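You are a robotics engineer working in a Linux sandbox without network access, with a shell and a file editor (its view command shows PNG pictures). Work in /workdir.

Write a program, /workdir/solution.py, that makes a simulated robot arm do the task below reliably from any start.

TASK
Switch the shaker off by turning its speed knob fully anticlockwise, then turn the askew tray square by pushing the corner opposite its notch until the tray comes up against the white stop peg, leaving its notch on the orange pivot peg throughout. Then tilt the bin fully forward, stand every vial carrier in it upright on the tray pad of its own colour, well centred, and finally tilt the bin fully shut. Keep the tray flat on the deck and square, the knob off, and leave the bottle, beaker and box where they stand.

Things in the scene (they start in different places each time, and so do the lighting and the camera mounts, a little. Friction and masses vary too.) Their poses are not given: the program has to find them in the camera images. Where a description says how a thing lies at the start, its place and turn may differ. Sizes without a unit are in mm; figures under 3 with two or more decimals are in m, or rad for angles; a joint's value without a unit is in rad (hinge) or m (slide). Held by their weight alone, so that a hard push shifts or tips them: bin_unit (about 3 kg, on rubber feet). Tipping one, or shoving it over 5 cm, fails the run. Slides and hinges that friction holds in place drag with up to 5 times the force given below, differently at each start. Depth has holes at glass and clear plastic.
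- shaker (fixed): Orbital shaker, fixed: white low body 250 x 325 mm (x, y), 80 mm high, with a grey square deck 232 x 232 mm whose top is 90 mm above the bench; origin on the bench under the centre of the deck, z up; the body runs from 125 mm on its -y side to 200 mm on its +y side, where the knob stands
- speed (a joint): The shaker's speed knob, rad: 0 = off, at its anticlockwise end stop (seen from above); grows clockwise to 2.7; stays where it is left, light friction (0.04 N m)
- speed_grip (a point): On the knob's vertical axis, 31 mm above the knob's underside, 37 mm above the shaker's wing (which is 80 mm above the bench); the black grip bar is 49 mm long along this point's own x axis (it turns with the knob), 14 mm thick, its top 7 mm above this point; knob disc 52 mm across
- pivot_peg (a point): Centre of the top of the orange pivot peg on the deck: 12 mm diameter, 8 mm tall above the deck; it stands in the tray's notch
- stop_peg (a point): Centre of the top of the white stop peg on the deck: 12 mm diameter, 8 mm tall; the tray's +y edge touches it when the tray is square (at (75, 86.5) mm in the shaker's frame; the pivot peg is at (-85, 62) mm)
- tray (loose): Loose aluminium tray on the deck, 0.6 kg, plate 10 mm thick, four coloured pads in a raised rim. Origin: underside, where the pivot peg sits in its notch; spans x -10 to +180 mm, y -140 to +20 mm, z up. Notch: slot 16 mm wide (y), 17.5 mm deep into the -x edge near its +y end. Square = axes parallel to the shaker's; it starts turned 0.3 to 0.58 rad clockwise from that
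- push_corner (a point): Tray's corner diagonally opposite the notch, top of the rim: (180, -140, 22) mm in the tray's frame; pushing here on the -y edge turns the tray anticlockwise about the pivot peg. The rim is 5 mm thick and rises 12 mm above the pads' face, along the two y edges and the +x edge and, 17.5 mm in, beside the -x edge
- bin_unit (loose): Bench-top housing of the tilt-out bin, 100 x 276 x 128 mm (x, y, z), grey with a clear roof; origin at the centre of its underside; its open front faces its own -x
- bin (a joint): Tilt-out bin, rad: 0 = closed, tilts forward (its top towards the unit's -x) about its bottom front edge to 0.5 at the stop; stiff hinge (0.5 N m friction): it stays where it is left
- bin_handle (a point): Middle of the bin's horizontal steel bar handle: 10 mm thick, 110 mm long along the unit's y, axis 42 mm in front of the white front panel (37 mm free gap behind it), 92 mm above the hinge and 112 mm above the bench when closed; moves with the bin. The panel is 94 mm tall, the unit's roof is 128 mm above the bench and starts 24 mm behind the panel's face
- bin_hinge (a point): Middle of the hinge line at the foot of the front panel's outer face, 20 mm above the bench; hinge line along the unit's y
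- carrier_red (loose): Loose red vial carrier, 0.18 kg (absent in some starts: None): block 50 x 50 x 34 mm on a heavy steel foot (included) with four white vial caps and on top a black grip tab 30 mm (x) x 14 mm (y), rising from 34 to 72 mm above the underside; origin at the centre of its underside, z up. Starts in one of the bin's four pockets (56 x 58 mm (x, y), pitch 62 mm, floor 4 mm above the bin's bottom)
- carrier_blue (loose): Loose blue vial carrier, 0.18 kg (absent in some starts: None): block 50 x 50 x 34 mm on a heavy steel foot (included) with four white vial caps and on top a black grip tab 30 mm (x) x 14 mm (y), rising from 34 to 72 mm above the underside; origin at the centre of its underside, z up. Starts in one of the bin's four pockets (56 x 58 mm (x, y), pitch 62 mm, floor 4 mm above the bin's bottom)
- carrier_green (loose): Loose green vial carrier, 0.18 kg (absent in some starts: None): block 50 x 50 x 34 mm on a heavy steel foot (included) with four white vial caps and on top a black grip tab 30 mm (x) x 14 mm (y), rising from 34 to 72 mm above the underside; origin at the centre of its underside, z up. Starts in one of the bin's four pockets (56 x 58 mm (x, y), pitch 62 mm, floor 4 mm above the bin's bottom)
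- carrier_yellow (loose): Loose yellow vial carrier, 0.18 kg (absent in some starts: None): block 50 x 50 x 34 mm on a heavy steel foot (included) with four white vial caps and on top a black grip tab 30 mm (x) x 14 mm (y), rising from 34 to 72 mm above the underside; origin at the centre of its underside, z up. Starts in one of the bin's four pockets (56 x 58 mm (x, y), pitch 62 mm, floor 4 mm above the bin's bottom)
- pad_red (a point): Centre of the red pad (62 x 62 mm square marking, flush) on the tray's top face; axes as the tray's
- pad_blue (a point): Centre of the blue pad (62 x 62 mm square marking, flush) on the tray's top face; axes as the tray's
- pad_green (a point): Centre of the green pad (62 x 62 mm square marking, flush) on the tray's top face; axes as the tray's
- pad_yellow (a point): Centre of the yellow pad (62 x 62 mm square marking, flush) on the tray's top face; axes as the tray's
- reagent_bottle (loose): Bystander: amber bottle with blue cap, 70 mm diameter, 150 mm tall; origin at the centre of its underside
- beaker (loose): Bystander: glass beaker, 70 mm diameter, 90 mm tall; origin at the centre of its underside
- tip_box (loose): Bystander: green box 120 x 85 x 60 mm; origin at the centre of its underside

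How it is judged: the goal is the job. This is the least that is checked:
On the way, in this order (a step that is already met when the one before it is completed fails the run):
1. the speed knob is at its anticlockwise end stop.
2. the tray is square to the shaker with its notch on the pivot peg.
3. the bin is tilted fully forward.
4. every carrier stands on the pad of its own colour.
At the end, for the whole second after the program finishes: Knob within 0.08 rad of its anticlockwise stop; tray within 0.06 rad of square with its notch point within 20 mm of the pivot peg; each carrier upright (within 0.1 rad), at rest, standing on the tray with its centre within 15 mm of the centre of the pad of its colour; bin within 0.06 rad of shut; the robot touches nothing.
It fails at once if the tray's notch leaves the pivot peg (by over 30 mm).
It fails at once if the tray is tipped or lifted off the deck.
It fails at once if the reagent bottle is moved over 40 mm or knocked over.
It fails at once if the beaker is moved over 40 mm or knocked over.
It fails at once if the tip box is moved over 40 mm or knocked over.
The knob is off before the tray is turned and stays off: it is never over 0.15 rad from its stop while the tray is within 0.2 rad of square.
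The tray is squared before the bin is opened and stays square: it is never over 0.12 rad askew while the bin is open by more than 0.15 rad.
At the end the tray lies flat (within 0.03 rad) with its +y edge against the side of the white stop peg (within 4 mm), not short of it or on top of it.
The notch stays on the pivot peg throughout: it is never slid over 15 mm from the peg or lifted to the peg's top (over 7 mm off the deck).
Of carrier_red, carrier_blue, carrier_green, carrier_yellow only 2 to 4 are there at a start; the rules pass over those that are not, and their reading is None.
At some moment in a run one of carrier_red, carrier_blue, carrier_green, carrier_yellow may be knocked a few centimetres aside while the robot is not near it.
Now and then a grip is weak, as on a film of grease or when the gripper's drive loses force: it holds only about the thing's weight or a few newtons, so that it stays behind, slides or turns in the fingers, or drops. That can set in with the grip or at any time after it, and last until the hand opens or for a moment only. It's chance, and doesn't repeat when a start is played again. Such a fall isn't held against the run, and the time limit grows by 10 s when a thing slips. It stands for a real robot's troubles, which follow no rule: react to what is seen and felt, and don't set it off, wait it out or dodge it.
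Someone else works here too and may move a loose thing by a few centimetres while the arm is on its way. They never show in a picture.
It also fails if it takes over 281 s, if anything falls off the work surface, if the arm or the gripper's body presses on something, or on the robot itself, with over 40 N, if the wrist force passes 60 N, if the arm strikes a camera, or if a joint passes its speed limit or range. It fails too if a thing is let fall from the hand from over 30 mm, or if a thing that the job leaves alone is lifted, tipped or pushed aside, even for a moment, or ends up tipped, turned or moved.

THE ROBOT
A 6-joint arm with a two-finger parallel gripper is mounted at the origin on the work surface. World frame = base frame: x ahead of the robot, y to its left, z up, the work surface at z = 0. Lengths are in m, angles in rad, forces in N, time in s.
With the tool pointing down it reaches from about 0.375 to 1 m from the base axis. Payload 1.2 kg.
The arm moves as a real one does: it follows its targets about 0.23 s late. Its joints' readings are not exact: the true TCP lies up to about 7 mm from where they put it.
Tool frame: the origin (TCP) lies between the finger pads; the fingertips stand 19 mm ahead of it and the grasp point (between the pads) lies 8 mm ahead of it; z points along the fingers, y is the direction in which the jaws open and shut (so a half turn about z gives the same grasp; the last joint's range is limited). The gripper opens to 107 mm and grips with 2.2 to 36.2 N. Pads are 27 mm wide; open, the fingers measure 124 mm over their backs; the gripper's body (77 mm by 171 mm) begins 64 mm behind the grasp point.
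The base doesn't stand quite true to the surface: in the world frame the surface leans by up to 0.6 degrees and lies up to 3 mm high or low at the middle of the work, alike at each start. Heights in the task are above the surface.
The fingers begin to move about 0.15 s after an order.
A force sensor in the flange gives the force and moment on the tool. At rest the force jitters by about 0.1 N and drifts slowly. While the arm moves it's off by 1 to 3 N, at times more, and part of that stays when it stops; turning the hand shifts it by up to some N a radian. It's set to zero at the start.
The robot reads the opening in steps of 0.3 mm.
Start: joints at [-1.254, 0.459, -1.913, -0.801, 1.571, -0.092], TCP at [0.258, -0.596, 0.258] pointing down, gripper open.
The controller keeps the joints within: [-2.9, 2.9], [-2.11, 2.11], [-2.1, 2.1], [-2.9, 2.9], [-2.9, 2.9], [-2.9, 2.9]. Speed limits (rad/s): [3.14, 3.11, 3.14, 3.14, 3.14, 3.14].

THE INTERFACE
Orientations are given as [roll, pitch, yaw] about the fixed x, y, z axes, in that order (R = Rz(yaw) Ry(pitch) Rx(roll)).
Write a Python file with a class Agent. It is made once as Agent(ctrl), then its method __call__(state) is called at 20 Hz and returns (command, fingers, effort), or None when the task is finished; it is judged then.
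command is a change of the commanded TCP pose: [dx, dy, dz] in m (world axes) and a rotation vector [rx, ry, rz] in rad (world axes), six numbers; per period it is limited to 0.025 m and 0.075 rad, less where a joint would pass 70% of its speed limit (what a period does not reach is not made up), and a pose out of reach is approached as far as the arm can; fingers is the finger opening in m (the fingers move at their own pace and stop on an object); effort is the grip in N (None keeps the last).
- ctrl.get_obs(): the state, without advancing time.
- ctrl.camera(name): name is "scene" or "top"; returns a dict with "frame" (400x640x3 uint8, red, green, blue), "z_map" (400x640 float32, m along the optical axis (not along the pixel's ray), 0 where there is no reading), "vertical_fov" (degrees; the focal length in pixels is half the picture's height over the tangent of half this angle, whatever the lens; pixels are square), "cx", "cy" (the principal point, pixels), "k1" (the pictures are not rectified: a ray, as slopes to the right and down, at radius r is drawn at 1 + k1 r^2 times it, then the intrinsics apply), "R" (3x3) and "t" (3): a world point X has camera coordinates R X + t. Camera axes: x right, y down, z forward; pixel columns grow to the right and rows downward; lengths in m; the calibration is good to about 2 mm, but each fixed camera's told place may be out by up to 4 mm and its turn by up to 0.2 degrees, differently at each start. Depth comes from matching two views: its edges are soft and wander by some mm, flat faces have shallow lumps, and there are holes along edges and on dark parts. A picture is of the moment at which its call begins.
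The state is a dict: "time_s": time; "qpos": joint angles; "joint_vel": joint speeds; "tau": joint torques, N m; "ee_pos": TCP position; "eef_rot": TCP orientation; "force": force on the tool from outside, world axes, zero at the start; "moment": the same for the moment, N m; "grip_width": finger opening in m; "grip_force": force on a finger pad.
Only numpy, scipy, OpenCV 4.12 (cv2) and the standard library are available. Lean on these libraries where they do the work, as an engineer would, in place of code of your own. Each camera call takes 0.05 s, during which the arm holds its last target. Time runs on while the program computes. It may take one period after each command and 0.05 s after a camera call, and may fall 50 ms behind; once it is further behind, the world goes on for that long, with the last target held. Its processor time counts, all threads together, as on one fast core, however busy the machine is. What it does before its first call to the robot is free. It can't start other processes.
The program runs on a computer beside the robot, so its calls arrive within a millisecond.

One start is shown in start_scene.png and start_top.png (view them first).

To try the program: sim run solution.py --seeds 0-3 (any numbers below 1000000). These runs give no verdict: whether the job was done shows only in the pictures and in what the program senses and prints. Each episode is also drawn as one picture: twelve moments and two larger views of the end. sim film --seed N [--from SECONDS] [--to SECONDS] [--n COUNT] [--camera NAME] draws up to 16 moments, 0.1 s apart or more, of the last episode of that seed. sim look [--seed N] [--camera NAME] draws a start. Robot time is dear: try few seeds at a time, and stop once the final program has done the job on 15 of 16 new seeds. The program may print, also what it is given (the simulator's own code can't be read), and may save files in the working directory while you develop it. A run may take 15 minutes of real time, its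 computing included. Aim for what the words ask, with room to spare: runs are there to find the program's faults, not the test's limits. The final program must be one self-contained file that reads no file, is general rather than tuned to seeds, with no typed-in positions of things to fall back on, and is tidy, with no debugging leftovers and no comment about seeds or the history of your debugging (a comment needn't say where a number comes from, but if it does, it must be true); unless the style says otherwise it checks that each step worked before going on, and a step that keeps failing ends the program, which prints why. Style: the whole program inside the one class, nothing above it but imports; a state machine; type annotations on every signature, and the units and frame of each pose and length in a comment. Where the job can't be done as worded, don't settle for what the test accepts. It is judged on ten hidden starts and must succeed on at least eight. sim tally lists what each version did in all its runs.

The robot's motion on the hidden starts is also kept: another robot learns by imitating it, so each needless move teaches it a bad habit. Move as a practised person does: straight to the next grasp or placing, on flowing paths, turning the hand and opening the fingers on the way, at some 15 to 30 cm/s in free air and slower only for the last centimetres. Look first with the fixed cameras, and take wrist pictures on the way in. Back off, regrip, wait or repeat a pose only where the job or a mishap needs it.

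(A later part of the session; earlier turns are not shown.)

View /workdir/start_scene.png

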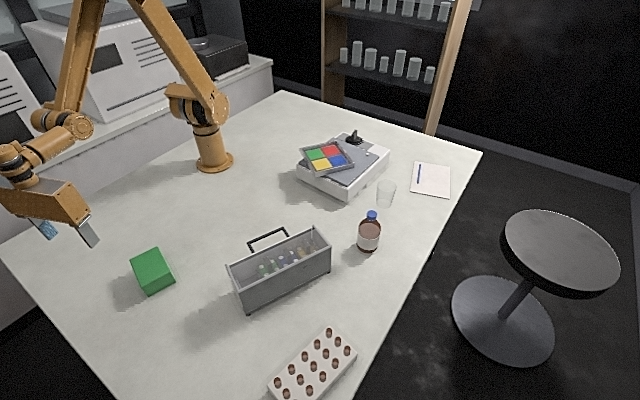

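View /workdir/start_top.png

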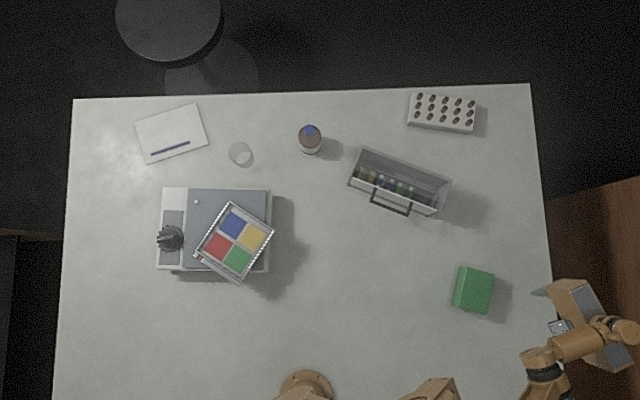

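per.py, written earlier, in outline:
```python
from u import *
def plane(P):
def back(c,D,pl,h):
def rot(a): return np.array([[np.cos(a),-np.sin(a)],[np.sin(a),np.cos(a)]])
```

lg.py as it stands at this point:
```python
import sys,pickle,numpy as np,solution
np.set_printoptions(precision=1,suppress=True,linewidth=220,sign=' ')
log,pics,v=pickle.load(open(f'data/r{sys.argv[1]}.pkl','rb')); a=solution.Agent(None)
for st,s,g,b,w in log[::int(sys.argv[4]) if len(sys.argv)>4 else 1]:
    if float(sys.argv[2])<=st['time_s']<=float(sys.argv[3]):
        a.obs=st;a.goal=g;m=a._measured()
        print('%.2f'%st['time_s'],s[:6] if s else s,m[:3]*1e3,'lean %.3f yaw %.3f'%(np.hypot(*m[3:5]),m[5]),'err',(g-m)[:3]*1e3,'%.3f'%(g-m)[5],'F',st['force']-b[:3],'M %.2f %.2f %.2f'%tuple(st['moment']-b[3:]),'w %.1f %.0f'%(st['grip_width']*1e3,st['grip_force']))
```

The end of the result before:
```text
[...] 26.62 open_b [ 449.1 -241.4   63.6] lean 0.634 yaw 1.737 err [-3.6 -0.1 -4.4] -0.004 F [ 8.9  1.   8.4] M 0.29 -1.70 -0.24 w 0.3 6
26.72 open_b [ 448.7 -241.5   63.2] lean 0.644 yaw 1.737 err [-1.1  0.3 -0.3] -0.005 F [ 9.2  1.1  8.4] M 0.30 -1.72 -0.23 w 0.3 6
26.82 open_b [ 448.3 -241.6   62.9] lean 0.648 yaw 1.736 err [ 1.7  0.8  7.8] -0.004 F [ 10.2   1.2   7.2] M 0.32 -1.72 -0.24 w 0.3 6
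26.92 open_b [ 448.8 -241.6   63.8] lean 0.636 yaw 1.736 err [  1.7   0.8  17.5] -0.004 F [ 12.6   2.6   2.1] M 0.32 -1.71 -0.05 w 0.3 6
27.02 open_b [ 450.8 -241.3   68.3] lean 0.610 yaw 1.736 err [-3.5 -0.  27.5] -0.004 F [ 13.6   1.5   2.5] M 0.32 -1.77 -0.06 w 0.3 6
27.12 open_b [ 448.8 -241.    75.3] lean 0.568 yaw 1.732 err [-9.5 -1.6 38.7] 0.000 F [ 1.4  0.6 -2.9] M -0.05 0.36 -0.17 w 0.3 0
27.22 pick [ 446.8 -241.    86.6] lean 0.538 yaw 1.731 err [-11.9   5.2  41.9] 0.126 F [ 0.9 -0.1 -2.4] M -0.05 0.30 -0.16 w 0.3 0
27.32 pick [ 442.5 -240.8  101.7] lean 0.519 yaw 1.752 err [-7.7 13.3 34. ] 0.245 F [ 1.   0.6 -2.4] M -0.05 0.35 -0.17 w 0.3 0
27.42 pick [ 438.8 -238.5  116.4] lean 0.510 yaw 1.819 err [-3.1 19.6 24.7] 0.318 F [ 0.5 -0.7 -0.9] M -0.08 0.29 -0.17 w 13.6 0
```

```bash
cd /workdir; python3 lg.py 0 29.3 36 2|cut -c1-150; python3 lg.py 0 47 52 2|cut -c1-150; sim film --seed 0 --from 25 --to 53 --n 16 --camera scene
```

```bash
cd /workdir; cat > v.py <<'E'
import sys
from per import *
log,pics,v=pickle.load(open(f'data/r{sys.argv[1]}.pkl','rb'))
G={}
for t,s,n,d in pics: G.setdefault((round(t,2),s,n),[]).append(d)
rows=[]
for (t,s,n),ds in G.items():
    c=avg(ds); P=cloud(c); pl=v['bench']; H=P[...,2]-P[...,:2]@pl[:2]-pl[2]
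    if n=='top':
        g=np.arange(.12,-.12,-.0007); u=v['unit']; tr=v['tray']; tc=tr[:2]+rot(tr[2])@[.0895,-.06]
        r=[orthof(c,pl,tc,tr[2],.134,g,g,c['frame'][:,:,::-1]),orthof(c,pl,tc,tr[2],.16,g,g,hcol(H,.09,.18)),orthof(c,pl,u[:2],u[2],.08,g-.04,np.arange(.16,-.16,-.0007),c['frame'][:,:,::-1]),orthof(c,pl,u[:2],u[2],.08,g-.04,np.arange(.16,-.16,-.0007),hcol(H))]
        r=np.hstack(r); cv2.putText(r,f'{t} {s}',(5,15),0,.5,(255,255,255)); rows.append(r)
print(len(rows)); a=int(sys.argv[2]); cv2.imwrite('a.png',np.vstack(rows[a:a+6]))
E
python3 v.py 0 2
```

View /workdir/a.png

```text
29.52 pick [ 500.2 -138.2   80.1] lean 0.500 yaw 3.303 err [ 1.  -0.1 -1.2] -0.000 F [ 0.7  1.5 -0.3] M 0.02 0.00 -0.01 w 36.0 0
29.62 pick [ 500.7 -138.3   79.7] lean 0.500 yaw 3.303 err [ 0.4 -0.  -0.8] -0.000 F [ 0.4  1.2 -0.6] M 0.01 0.02 -0.02 w 36.0 0
29.72 pick [ 500.9 -138.3   79.4] lean 0.500 yaw 3.303 err [ 0.3 -0.  -0.5] -0.000 F [ 0.1 -0.1  0. ] M -0.00 -0.00 0.01 w 36.0 0
29.82 pick [ 501.  -138.3   79.2] lean 0.500 yaw 3.303 err [ 0.2  0.  -0.3] -0.000 F [ 0.   0.6  0.3] M 0.00 0.00 -0.00 w 36.0 0
29.92 pick [ 501.  -138.3   79.1] lean 0.500 yaw 3.303 err [ 0.2 -0.  -0.1] -0.000 F [ 0.2  0.4  0.2] M 0.01 -0.01 0.01 w 31.4 0
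30.02 pick [ 501. -138.   79.] lean 0.500 yaw 3.303 err [ 0.2 -0.2 -0.1] -0.001 F [-0.1  3.8  1.8] M 0.02 -0.26 0.04 w 13.9 28
30.12 pick [ 501.1 -138.2   79. ] lean 0.500 yaw 3.303 err [ 0.  0. -0.] -0.000 F [-0.3  0.2  0.9] M -0.02 0.03 0.00 w 13.9 30
30.22 pick [ 501.1 -138.3   79. ] lean 0.500 yaw 3.303 err [ 0.  0. -0.] -0.001 F [-0.4 -0.2  1.5] M -0.01 0.04 0.02 w 13.9 30
30.32 pick [ 501.1 -138.2   79. ] lean 0.500 yaw 3.303 err [ 0.1  0.  -0. ] -0.000 F [-0.6  0.1  1.3] M -0.02 0.02 0.00 w 13.9 30
30.42 pick [ 501.1 -138.2   78.9] lean 0.500 yaw 3.303 err [ 0.  0. -0.] -0.000 F [-0.4  0.1  1.9] M -0.07 -0.02 -0.01 w 13.9 30
30.52 pick [ 501.1 -138.2   78.9] lean 0.500 yaw 3.303 err [ 0.  0. -0.] -0.000 F [-0.4 -0.3  2. ] M -0.06 -0.01 0.01 w 13.9 30
30.62 pick [ 501.1 -138.2   78.9] lean 0.500 yaw 3.303 err [ 0.  0. -0.] -0.000 F [-0.7  0.1  2.5] M -0.09 -0.01 -0.02 w 13.9 30
30.72 pick [ 501.1 -138.2   78.9] lean 0.500 yaw 3.303 err [-0.8 -0.1  1.5] -0.000 F [-0.9  0.1  2.6] M -0.09 -0.06 -0.02 w 13.9 30
30.82 pick [ 501.1 -138.2   78.9] lean 0.500 yaw 3.303 err [-4.9 -0.8  9.2] -0.000 F [-0.8 -0.4  2.7] M -0.12 -0.07 -0.04 w 13.9 30
30.92 pick [ 500.7 -138.1   79.4] lean 0.500 yaw 3.304 err [-10.4  -1.9  19.6] -0.001 F [ 2.5 -0.1 -2.2] M -0.01 -0.20 0.02 w 13.9 30
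31.02 pick [ 498.1 -138.    83.9] lean 0.500 yaw 3.305 err [-13.9  -2.9  26.4] -0.002 F [ 3.7  0.8 -2.2] M 0.06 -0.45 0.07 w 13.9 30
31.12 pick [ 493.5 -138.9   92.6] lean 0.499 yaw 3.304 err [-15.8  -3.1  29.8] -0.001 F [ 2.8 -0.  -2.6] M 0.02 -0.27 0.06 w 13.9 30
31.22 pick [ 487.8 -140.1  103.2] lean 0.499 yaw 3.304 err [-17.2  -3.1  32.4] -0.001 F [ 2.4  0.2 -2.2] M -0.01 -0.08 0.03 w 13.9 30
31.32 pick [ 481.6 -141.3  114.7] lean 0.499 yaw 3.303 err [-18.9  -3.2  35.5] -0.000 F [ 1.8  0.2 -2.7] M -0.02 0.03 0.03 w 13.9 30
31.42 pick [ 474.9 -142.5  127.1] lean 0.499 yaw 3.303 err [-21.   -3.4  39.6] 0.000 F [ 1.  -0.4 -2.7] M -0.02 0.13 0.01 w 13.9 30
31.52 place [ 467.5 -143.8  140.8] lean 0.499 yaw 3.303 err [-18.7  -1.   36.6] -0.002 F [ 0.1  0.1 -2. ] M -0.03 0.21 0.02 w 13.9 30
31.62 place [ 460.5 -145.   154.5] lean 0.499 yaw 3.302 err [-16.8  16.   44.3] -0.017 F [ 0.3 -0.4 -2.3] M -0.07 0.22 -0.00 w 13.9 30
31.72 place [ 453.6 -143.7  168.5] lean 0.491 yaw 3.298 err [-9.  38.2 45.2] -0.035 F [-0.2 -0.  -3.4] M -0.11 0.26 -0.02 w 13.9 30
31.82 place [ 447.8 -134.9  185.1] lean 0.467 yaw 3.284 err [  0.3  54.8  39.9] -0.046 F [ 1.  -0.7 -2.5] M -0.13 0.26 -0.04 w 13.9 30
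31.92 place [ 446.4 -118.3  201.4] lean 0.431 yaw 3.268 err [  6.4  64.3  32.7] -0.054 F [-0.7 -0.7 -3.3] M -0.08 0.18 -0.01 w 13.9 30
32.02 place [447.8 -96.7 215. ] lean 0.384 yaw 3.249 err [  9.6  69.1  26.9] -0.060 F [-0.1 -0.5 -1.9] M -0.08 0.11 0.01 w 13.9 30
32.12 place [451.  -72.5 226. ] lean 0.332 yaw 3.227 err [ 10.6  71.9  22.2] -0.064 F [-0.1 -0.4 -2.8] M -0.07 0.05 0.02 w 13.9 30
32.22 place [455.  -47.  235.5] lean 0.281 yaw 3.204 err [ 10.4  73.7  17.5] -0.066 F [ 0.6 -0.9 -3.4] M -0.05 0.01 0.04 w 13.9 30
32.32 place [459.1 -20.8 243.1] lean 0.232 yaw 3.180 err [  9.7  75.1  13.3] -0.068 F [ 0.9 -2.1 -4.8] M -0.05 -0.06 0.07 w 13.9 30
32.42 place [ 463.1    6.   249.1] lean 0.186 yaw 3.155 err [  8.6  76.1   9. ] -0.070 F [-0.2 -1.3 -2.9] M -0.04 -0.13 0.09 w 13.9 30
32.52 place [ 466.8   33.2  253.6] lean 0.146 yaw 3.129 err [  7.3  76.8   4.5] -0.071 F [ 0.2 -0.9 -3.7] M -0.05 -0.17 0.08 w 13.9 30
32.62 place [ 470.    60.7  256.5] lean 0.112 yaw 3.104 err [  6.3  77.2   0. ] -0.072 F [ 0.3 -1.5 -3.3] M -0.05 -0.19 0.11 w 13.9 30
32.72 place [ 472.9   88.3  257.9] lean 0.084 yaw 3.077 err [ 5.6 77.1 -5.2] -0.072 F [ 0.9 -1.2 -3.2] M -0.02 -0.22 0.11 w 13.9 30
32.82 place [ 475.5  116.1  257.7] lean 0.059 yaw 3.051 err [  4.9  73.4 -17.7] -0.069 F [ 0.3 -1.9 -3.1] M -0.02 -0.23 0.12 w 13.9 30
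32.92 place [ 477.9  143.5  255.1] lean 0.038 yaw 3.025 err [  2.6  46.8 -42.3] -0.044 F [ 0.4 -1.3 -3.7] M -0.00 -0.26 0.12 w 13.9 30
33.02 place [ 479.6  166.8  245.3] lean 0.022 yaw 3.007 err [  0.8  23.5 -55.1] -0.025 F [-0.1 -0.5 -3.8] M 0.14 -0.36 0.13 w 13.9 30
33.12 place [ 480.   179.8  227.4] lean 0.010 yaw 2.996 err [  0.5  10.5 -53. ] -0.014 F [ 0.7  0.3 -3.8] M 0.08 -0.30 0.14 w 13.9 30
33.22 place [ 480.6  185.6  207.1] lean 0.005 yaw 2.988 err [ -0.2   4.7 -42.5] -0.006 F [ 1.2 -0.2 -4.1] M 0.05 -0.29 0.14 w 13.9 30
33.32 place [ 480.6  187.9  189. ] lean 0.002 yaw 2.984 err [ -0.2   2.4 -30.1] -0.002 F [ 0.3 -1.3 -4.2] M 0.03 -0.31 0.14 w 13.9 30
33.42 place [ 480.6  188.8  175.5] lean 0.001 yaw 2.982 err [ -0.1   1.5 -18.2] -0.000 F [-0.7 -0.2 -0.3] M -0.02 0.00 -0.01 w 13.9 30
33.52 place [ 480.5  189.4  166.7] lean 0.001 yaw 2.981 err [ -0.1   0.9 -11.5] 0.000 F [-0.9  0.2 -0.4] M -0.01 -0.00 0.01 w 13.9 30
33.62 place [ 480.6  189.8  161.7] lean 0.000 yaw 2.981 err [-0.1  0.5 -8.4] 0.000 F [-0.2  0.3 -0.4] M -0.01 -0.01 0.01 w 13.9 30
33.72 place [ 480.5  190.1  158.4] lean 0.001 yaw 2.981 err [-0.1  0.2 -7.1] 0.000 F [-0.1  0.3  0.1] M -0.02 -0.01 0.01 w 13.9 30
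33.82 place [ 480.5  190.3  155.7] lean 0.001 yaw 2.982 err [-0.1  0.  -6.5] -0.000 F [ 0.2  0.   0.6] M -0.01 0.00 0.01 w 13.9 30
33.92 place [ 480.5  190.4  153.2] lean 0.001 yaw 2.982 err [ 0.  -0.1 -6. ] -0.000 F [-0.6 -0.4  0.9] M -0.04 -0.01 -0.00 w 13.9 30
34.02 place [ 480.4  190.4  150.9] lean 0.001 yaw 2.982 err [ 0.1 -0.1 -5.7] -0.000 F [-0.9  0.2  0.7] M -0.02 -0.00 0.02 w 13.9 30
34.12 place [ 480.4  190.4  148.8] lean 0.000 yaw 2.982 err [ 0.1 -0.1 -5.5] -0.000 F [-0.4  0.2  0.5] M -0.02 -0.01 0.01 w 13.9 30
34.22 place [ 480.3  190.4  146.7] lean 0.000 yaw 2.982 err [ 0.1 -0.1 -5.5] -0.000 F [-0.9  0.1  0. ] M -0.02 0.01 0.01 w 13.9 30
34.32 place [ 480.4  190.4  144.7] lean 0.000 yaw 2.982 err [ 0.1 -0.2 -5.4] -0.000 F [-0.3 -0.1 -0.5] M -0.01 -0.01 0.01 w 13.9 30
34.42 place [ 480.1  190.4  143.4] lean 0.001 yaw 2.982 err [ 0.  0.  0.] 0.000 F [  1.3   0.7  14.6] M 0.22 -0.57 0.00 w 13.9 30
34.72 place [ 480.1  190.4  143.4] lean 0.002 yaw 2.982 err [-0. -0.  0.] -0.000 F [  0.9   0.3  26. ] M 0.15 -0.43 0.01 w 13.9 30
34.82 place [ 480.7  190.6  142.3] lean 0.002 yaw 2.982 err [-0.5 -0.2  1.1] -0.000 F [-0.5  0.2  2.9] M -0.01 0.00 0.00 w 18.5 0
34.92 place [ 480.3  190.5  142.1] lean 0.000 yaw 2.982 err [-0.1 -0.1  3. ] -0.000 F [-0.3  0.2  2.4] M -0.03 0.01 -0.01 w 32.6 0
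35.02 place [ 479.8  190.4  142.4] lean 0.002 yaw 2.982 err [ 0.4 -0.  11.5] -0.000 F [-0.3 -0.   1.9] M -0.01 -0.00 -0.00 w 35.7 0
35.12 place [ 479.4  190.3  143.7] lean 0.004 yaw 2.982 err [  1.    0.   25.9] -0.000 F [ 0.2 -0.2  1.5] M -0.01 0.01 -0.01 w 36.0 0
35.22 place [ 479.4  190.3  149.7] lean 0.004 yaw 2.982 err [ 1.  -0.  36.5] -0.001 F [-0.8  0.   1.3] M -0.00 0.01 0.00 w 36.0 0
35.32 pick [ 479.9  190.4  161.7] lean 0.003 yaw 2.982 err [  0.6 -20.   41.6] 0.012 F [-0.7 -0.   2. ] M -0.00 0.02 -0.01 w 36.0 0
35.42 pick [ 480.2  188.9  176.7] lean 0.002 yaw 2.986 err [  0.2 -46.   31.6] 0.025 F [-1.   0.8  1.6] M 0.06 0.02 -0.01 w 36.0 0
35.52 pick [ 480.9  178.   191.1] lean 0.015 yaw 2.995 err [ -0.5 -63.   19. ] 0.033 F [-0.3  1.   2.5] M 0.05 0.01 -0.00 w 36.0 0
35.62 pick [ 481.2  158.   201.4] lean 0.034 yaw 3.006 err [ -0.9 -71.    8.9] 0.039 F [-0.6  1.3  2.8] M 0.03 0.03 -0.01 w 36.0 0
35.72 pick [ 481.6  133.5  207.2] lean 0.058 yaw 3.020 err [ -1.3 -74.5   2.4] 0.043 F [-0.7  1.4  2.3] M 0.01 0.05 -0.01 w 36.0 0
35.82 pick [ 481.8  106.9  209.8] lean 0.083 yaw 3.035 err [ -1.5 -75.9  -1.6] 0.045 F [ 0.   1.3  1.8] M -0.00 0.08 -0.04 w 36.0 0
35.92 pick [ 481.9   79.5  210.5] lean 0.109 yaw 3.051 err [ -1.6 -76.4  -4.2] 0.046 F [-0.5  0.9  3.2] M -0.01 0.07 -0.04 w 36.0 0
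47.02 shut_b [ 403.4 -232.4  162.6] lean 0.005 yaw 3.287 err [ -7.3 -17.2 -65.4] 0.015 F [-0.1 -0.1  2.4] M -0.01 0.02 -0.01 w 0.3 0
47.12 shut_b [ 400.  -242.8  141.2] lean 0.006 yaw 3.294 err [ -3.7  -6.8 -62.6] 0.009 F [ 0.6  0.3  2.5] M -0.01 -0.02 -0.01 w 0.3 0
47.22 shut_b [ 398.2 -247.2  117.9] lean 0.004 yaw 3.298 err [  0.1  -2.1 -50.7] 0.005 F [ 1.8  1.1  0.3] M 0.01 -0.00 -0.02 w 0.3 0
47.32 shut_b [ 397.5 -248.9   97.3] lean 0.002 yaw 3.300 err [  4.9   0.3 -34.1] 0.002 F [ 1.5  0.9  1.5] M 0.01 -0.00 -0.03 w 0.3 0
47.42 shut_b [ 398.  -249.2   81.7] lean 0.001 yaw 3.301 err [  7.3   1.1 -18.6] 0.002 F [ 0.1  0.3  0.3] M -0.01 0.01 0.00 w 0.3 0
47.62 shut_b [ 401.7 -248.5   67.4] lean 0.001 yaw 3.303 err [ 7.5  1.  -4. ] -0.000 F [-0.8 -0.4  0.1] M -0.01 -0.00 0.01 w 0.3 0
47.72 shut_b [ 404.  -248.3   65.6] lean 0.001 yaw 3.303 err [ 9.   1.5 -1.6] -0.000 F [-0.9  0.3  0.4] M -0.01 0.03 0.01 w 0.3 0
47.82 shut_b [ 407.1 -248.    64.7] lean 0.002 yaw 3.303 err [ 9.1  1.7  1.4] -0.000 F [-3.2 -0.4  0.8] M -0.05 0.55 0.01 w 0.3 2
47.92 shut_b [ 407.6 -247.8   65. ] lean 0.009 yaw 3.302 err [ 11.1   1.9   4.2] 0.001 F [-12.   -3.2   0.6] M -0.56 2.04 0.00 w 0.3 6
48.02 shut_b [ 411.  -247.1   65.4] lean 0.007 yaw 3.302 err [ 10.4   1.6   6.8] 0.001 F [-8.4 -0.8 -3.5] M -0.22 1.45 0.01 w 0.3 4
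48.12 shut_b [ 414.2 -246.6   67.1] lean 0.007 yaw 3.302 err [ 10.1   1.5   7.9] 0.001 F [-9.7 -1.6 -3.6] M -0.30 1.55 -0.00 w 0.3 4
48.22 shut_b [ 416.7 -246.    69.2] lean 0.008 yaw 3.302 err [ 10.4   1.4   8.5] 0.001 F [-9.  -1.7 -3.7] M -0.28 1.56 0.01 w 0.3 4
48.32 shut_b [ 419.4 -245.4   71.8] lean 0.008 yaw 3.302 err [ 10.7   1.4   8.5] 0.001 F [-9.9 -2.  -3.5] M -0.26 1.58 -0.00 w 0.3 4
48.42 shut_b [ 422.2 -245.    74.6] lean 0.008 yaw 3.302 err [ 11.    1.4   8.2] 0.001 F [-9.  -1.4 -3.2] M -0.23 1.59 0.02 w 0.3 4
48.52 shut_b [ 425.2 -244.5   77.3] lean 0.008 yaw 3.302 err [ 11.2   1.4   7.9] 0.001 F [-9.5 -1.4 -2.5] M -0.25 1.61 0.02 w 0.3 4
48.62 shut_b [ 428.1 -244.    79.9] lean 0.008 yaw 3.302 err [ 11.5   1.5   7.4] 0.001 F [-9.6 -2.2 -2.6] M -0.25 1.62 0.01 w 0.3 4
48.72 shut_b [ 431.3 -243.6   82.4] lean 0.008 yaw 3.302 err [ 11.    1.4   6.6] 0.001 F [-9.7 -2.1 -2.3] M -0.23 1.62 0.01 w 0.3 5
48.82 shut_b [ 434.4 -243.    84.7] lean 0.008 yaw 3.302 err [ 9.8  1.3  5.5] 0.001 F [-9.7 -1.6 -2.3] M -0.25 1.62 0.00 w 0.3 5
48.92 shut_b [ 437.2 -242.6   86.6] lean 0.008 yaw 3.302 err [ 8.8  1.1  4.5] 0.001 F [-9.7 -1.6 -2.3] M -0.24 1.62 0.02 w 0.3 5
49.02 shut_b [ 439.6 -242.2   88.2] lean 0.008 yaw 3.302 err [ 8.1  1.   3.8] 0.001 F [-9.6 -1.6 -1.3] M -0.24 1.64 -0.01 w 0.3 5
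49.12 shut_b [ 441.6 -241.9   89.7] lean 0.008 yaw 3.302 err [ 7.8  1.   3.3] 0.001 F [-9.8 -1.6 -0.9] M -0.25 1.66 0.01 w 0.3 5
49.22 shut_b [ 443.5 -241.6   91. ] lean 0.008 yaw 3.302 err [ 7.7  1.   2.9] 0.001 F [-10.5  -1.   -1.2] M -0.24 1.68 0.01 w 0.3 5
49.32 shut_b [ 445.3 -241.4   92.2] lean 0.008 yaw 3.302 err [ 7.7  1.   2.5] 0.001 F [-10.2  -1.1  -0.5] M -0.24 1.67 0.01 w 0.3 5
49.42 shut_b [ 447.2 -241.1   93.4] lean 0.007 yaw 3.302 err [ 7.7  1.1  2.1] 0.001 F [-10.   -1.4  -0.4] M -0.26 1.69 0.01 w 0.3 5
49.52 shut_b [ 449.  -240.9   94.3] lean 0.007 yaw 3.302 err [ 7.7  1.1  1.9] 0.001 F [-10.6  -1.7  -0.7] M -0.24 1.69 -0.01 w 0.3 5
49.62 shut_b [ 450.8 -240.6   95.2] lean 0.007 yaw 3.302 err [ 7.7  1.2  1.8] 0.001 F [-10.3  -1.4  -0.8] M -0.25 1.75 0.03 w 0.3 5
49.72 shut_b [ 452.6 -240.3   95.9] lean 0.007 yaw 3.302 err [ 7.8  1.1  1.7] 0.001 F [-10.3  -1.7  -0.1] M -0.26 1.65 0.01 w 0.3 5
49.82 shut_b [ 454.4 -240.    96.7] lean 0.007 yaw 3.302 err [ 7.8  1.2  1.5] 0.001 F [-10.2  -1.8   0.1] M -0.28 1.66 0.01 w 0.3 5
49.92 shut_b [ 456.2 -239.7   97.5] lean 0.008 yaw 3.302 err [ 7.9  1.2  1.4] 0.001 F [-10.5  -1.6  -0.5] M -0.28 1.75 0.03 w 0.3 5
50.02 shut_b [ 458.1 -239.4   98.2] lean 0.008 yaw 3.302 err [ 7.9  1.2  1.3] 0.001 F [-10.5  -1.8   0.3] M -0.28 1.74 0.03 w 0.3 5
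50.12 shut_b [ 460.  -239.1   98.8] lean 0.008 yaw 3.302 err [ 4.7  0.7  1. ] 0.001 F [-10.   -1.6   0.3] M -0.27 1.73 0.03 w 0.3 5
50.22 shut_b [ 461.7 -238.9   99.3] lean 0.007 yaw 3.302 err [-3.4 -0.6  4.5] 0.001 F [-10.3  -1.2  -0.5] M -0.24 1.64 -0.00 w 0.3 5
50.32 shut_b [ 461.9 -238.8   99.4] lean 0.007 yaw 3.302 err [-9.4 -1.7 12.5] 0.001 F [-6.2 -1.8 -2.4] M -0.33 1.06 -0.01 w 0.3 3
50.42 shut_b [ 459.8 -238.8  101.2] lean 0.004 yaw 3.304 err [-12.6  -2.5  21.8] -0.001 F [-4.3 -0.8 -5. ] M -0.14 0.77 -0.01 w 0.3 2
50.52 shut_b [ 455.4 -239.4  107.1] lean 0.003 yaw 3.304 err [-13.5  -2.7  30.5] -0.001 F [-3.7 -0.7 -3.6] M -0.11 0.51 -0.01 w 0.3 1
50.62 shut_b [ 451.6 -240.3  117.3] lean 0.001 yaw 3.304 err [-15.1  -2.7  39. ] -0.001 F [-1.   0.8 -0.6] M 0.00 -0.01 -0.01 w 0.3 0
50.72 shut_b [ 446.4 -241.4  130.1] lean 0.002 yaw 3.304 err [-13.4  -2.2  40.4] -0.001 F [-0.4  0.6 -0.9] M 0.00 -0.01 -0.00 w 0.3 0
50.82 shut_b [ 441.2 -242.4  145.3] lean 0.001 yaw 3.303 err [-9.9 -1.5 32.6] -0.001 F [-0.6  1.   0.4] M 0.02 -0.02 -0.00 w 0.3 0
50.92 shut_b [ 437.  -243.3  159.9] lean 0.002 yaw 3.303 err [-6.1 -0.7 19.7] -0.000 F [-1.4  0.5  0.1] M 0.00 -0.01 -0.00 w 0.3 0
51.02 shut_b [ 434.1 -243.7  170.1] lean 0.003 yaw 3.303 err [-3.2 -0.2  9.5] -0.000 F [-0.4 -0.1  0.1] M -0.01 0.00 -0.02 w 0.3 0
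51.12 shut_b [ 432.4 -243.9  175.3] lean 0.002 yaw 3.303 err [-1.5 -0.1  4.3] -0.000 F [-1.2 -0.3  0.3] M 0.01 -0.01 -0.01 w 0.3 0
51.22 shut_b [ 431.4 -243.8  177.3] lean 0.000 yaw 3.303 err [-0.6 -0.2  2.3] -0.000 F [-0.2  0.  -0. ] M 0.01 -0.00 -0.01 w 0.3 0
51.32 shut_b [ 431.  -243.7  178.1] lean 0.001 yaw 3.303 err [-0.1 -0.3  1.5] -0.000 F [-0.3 -0.1 -0.4] M 0.03 -0.02 -0.00 w 0.3 0
picture: /workdir/pics/part_0_0.png
```

```text
8
```

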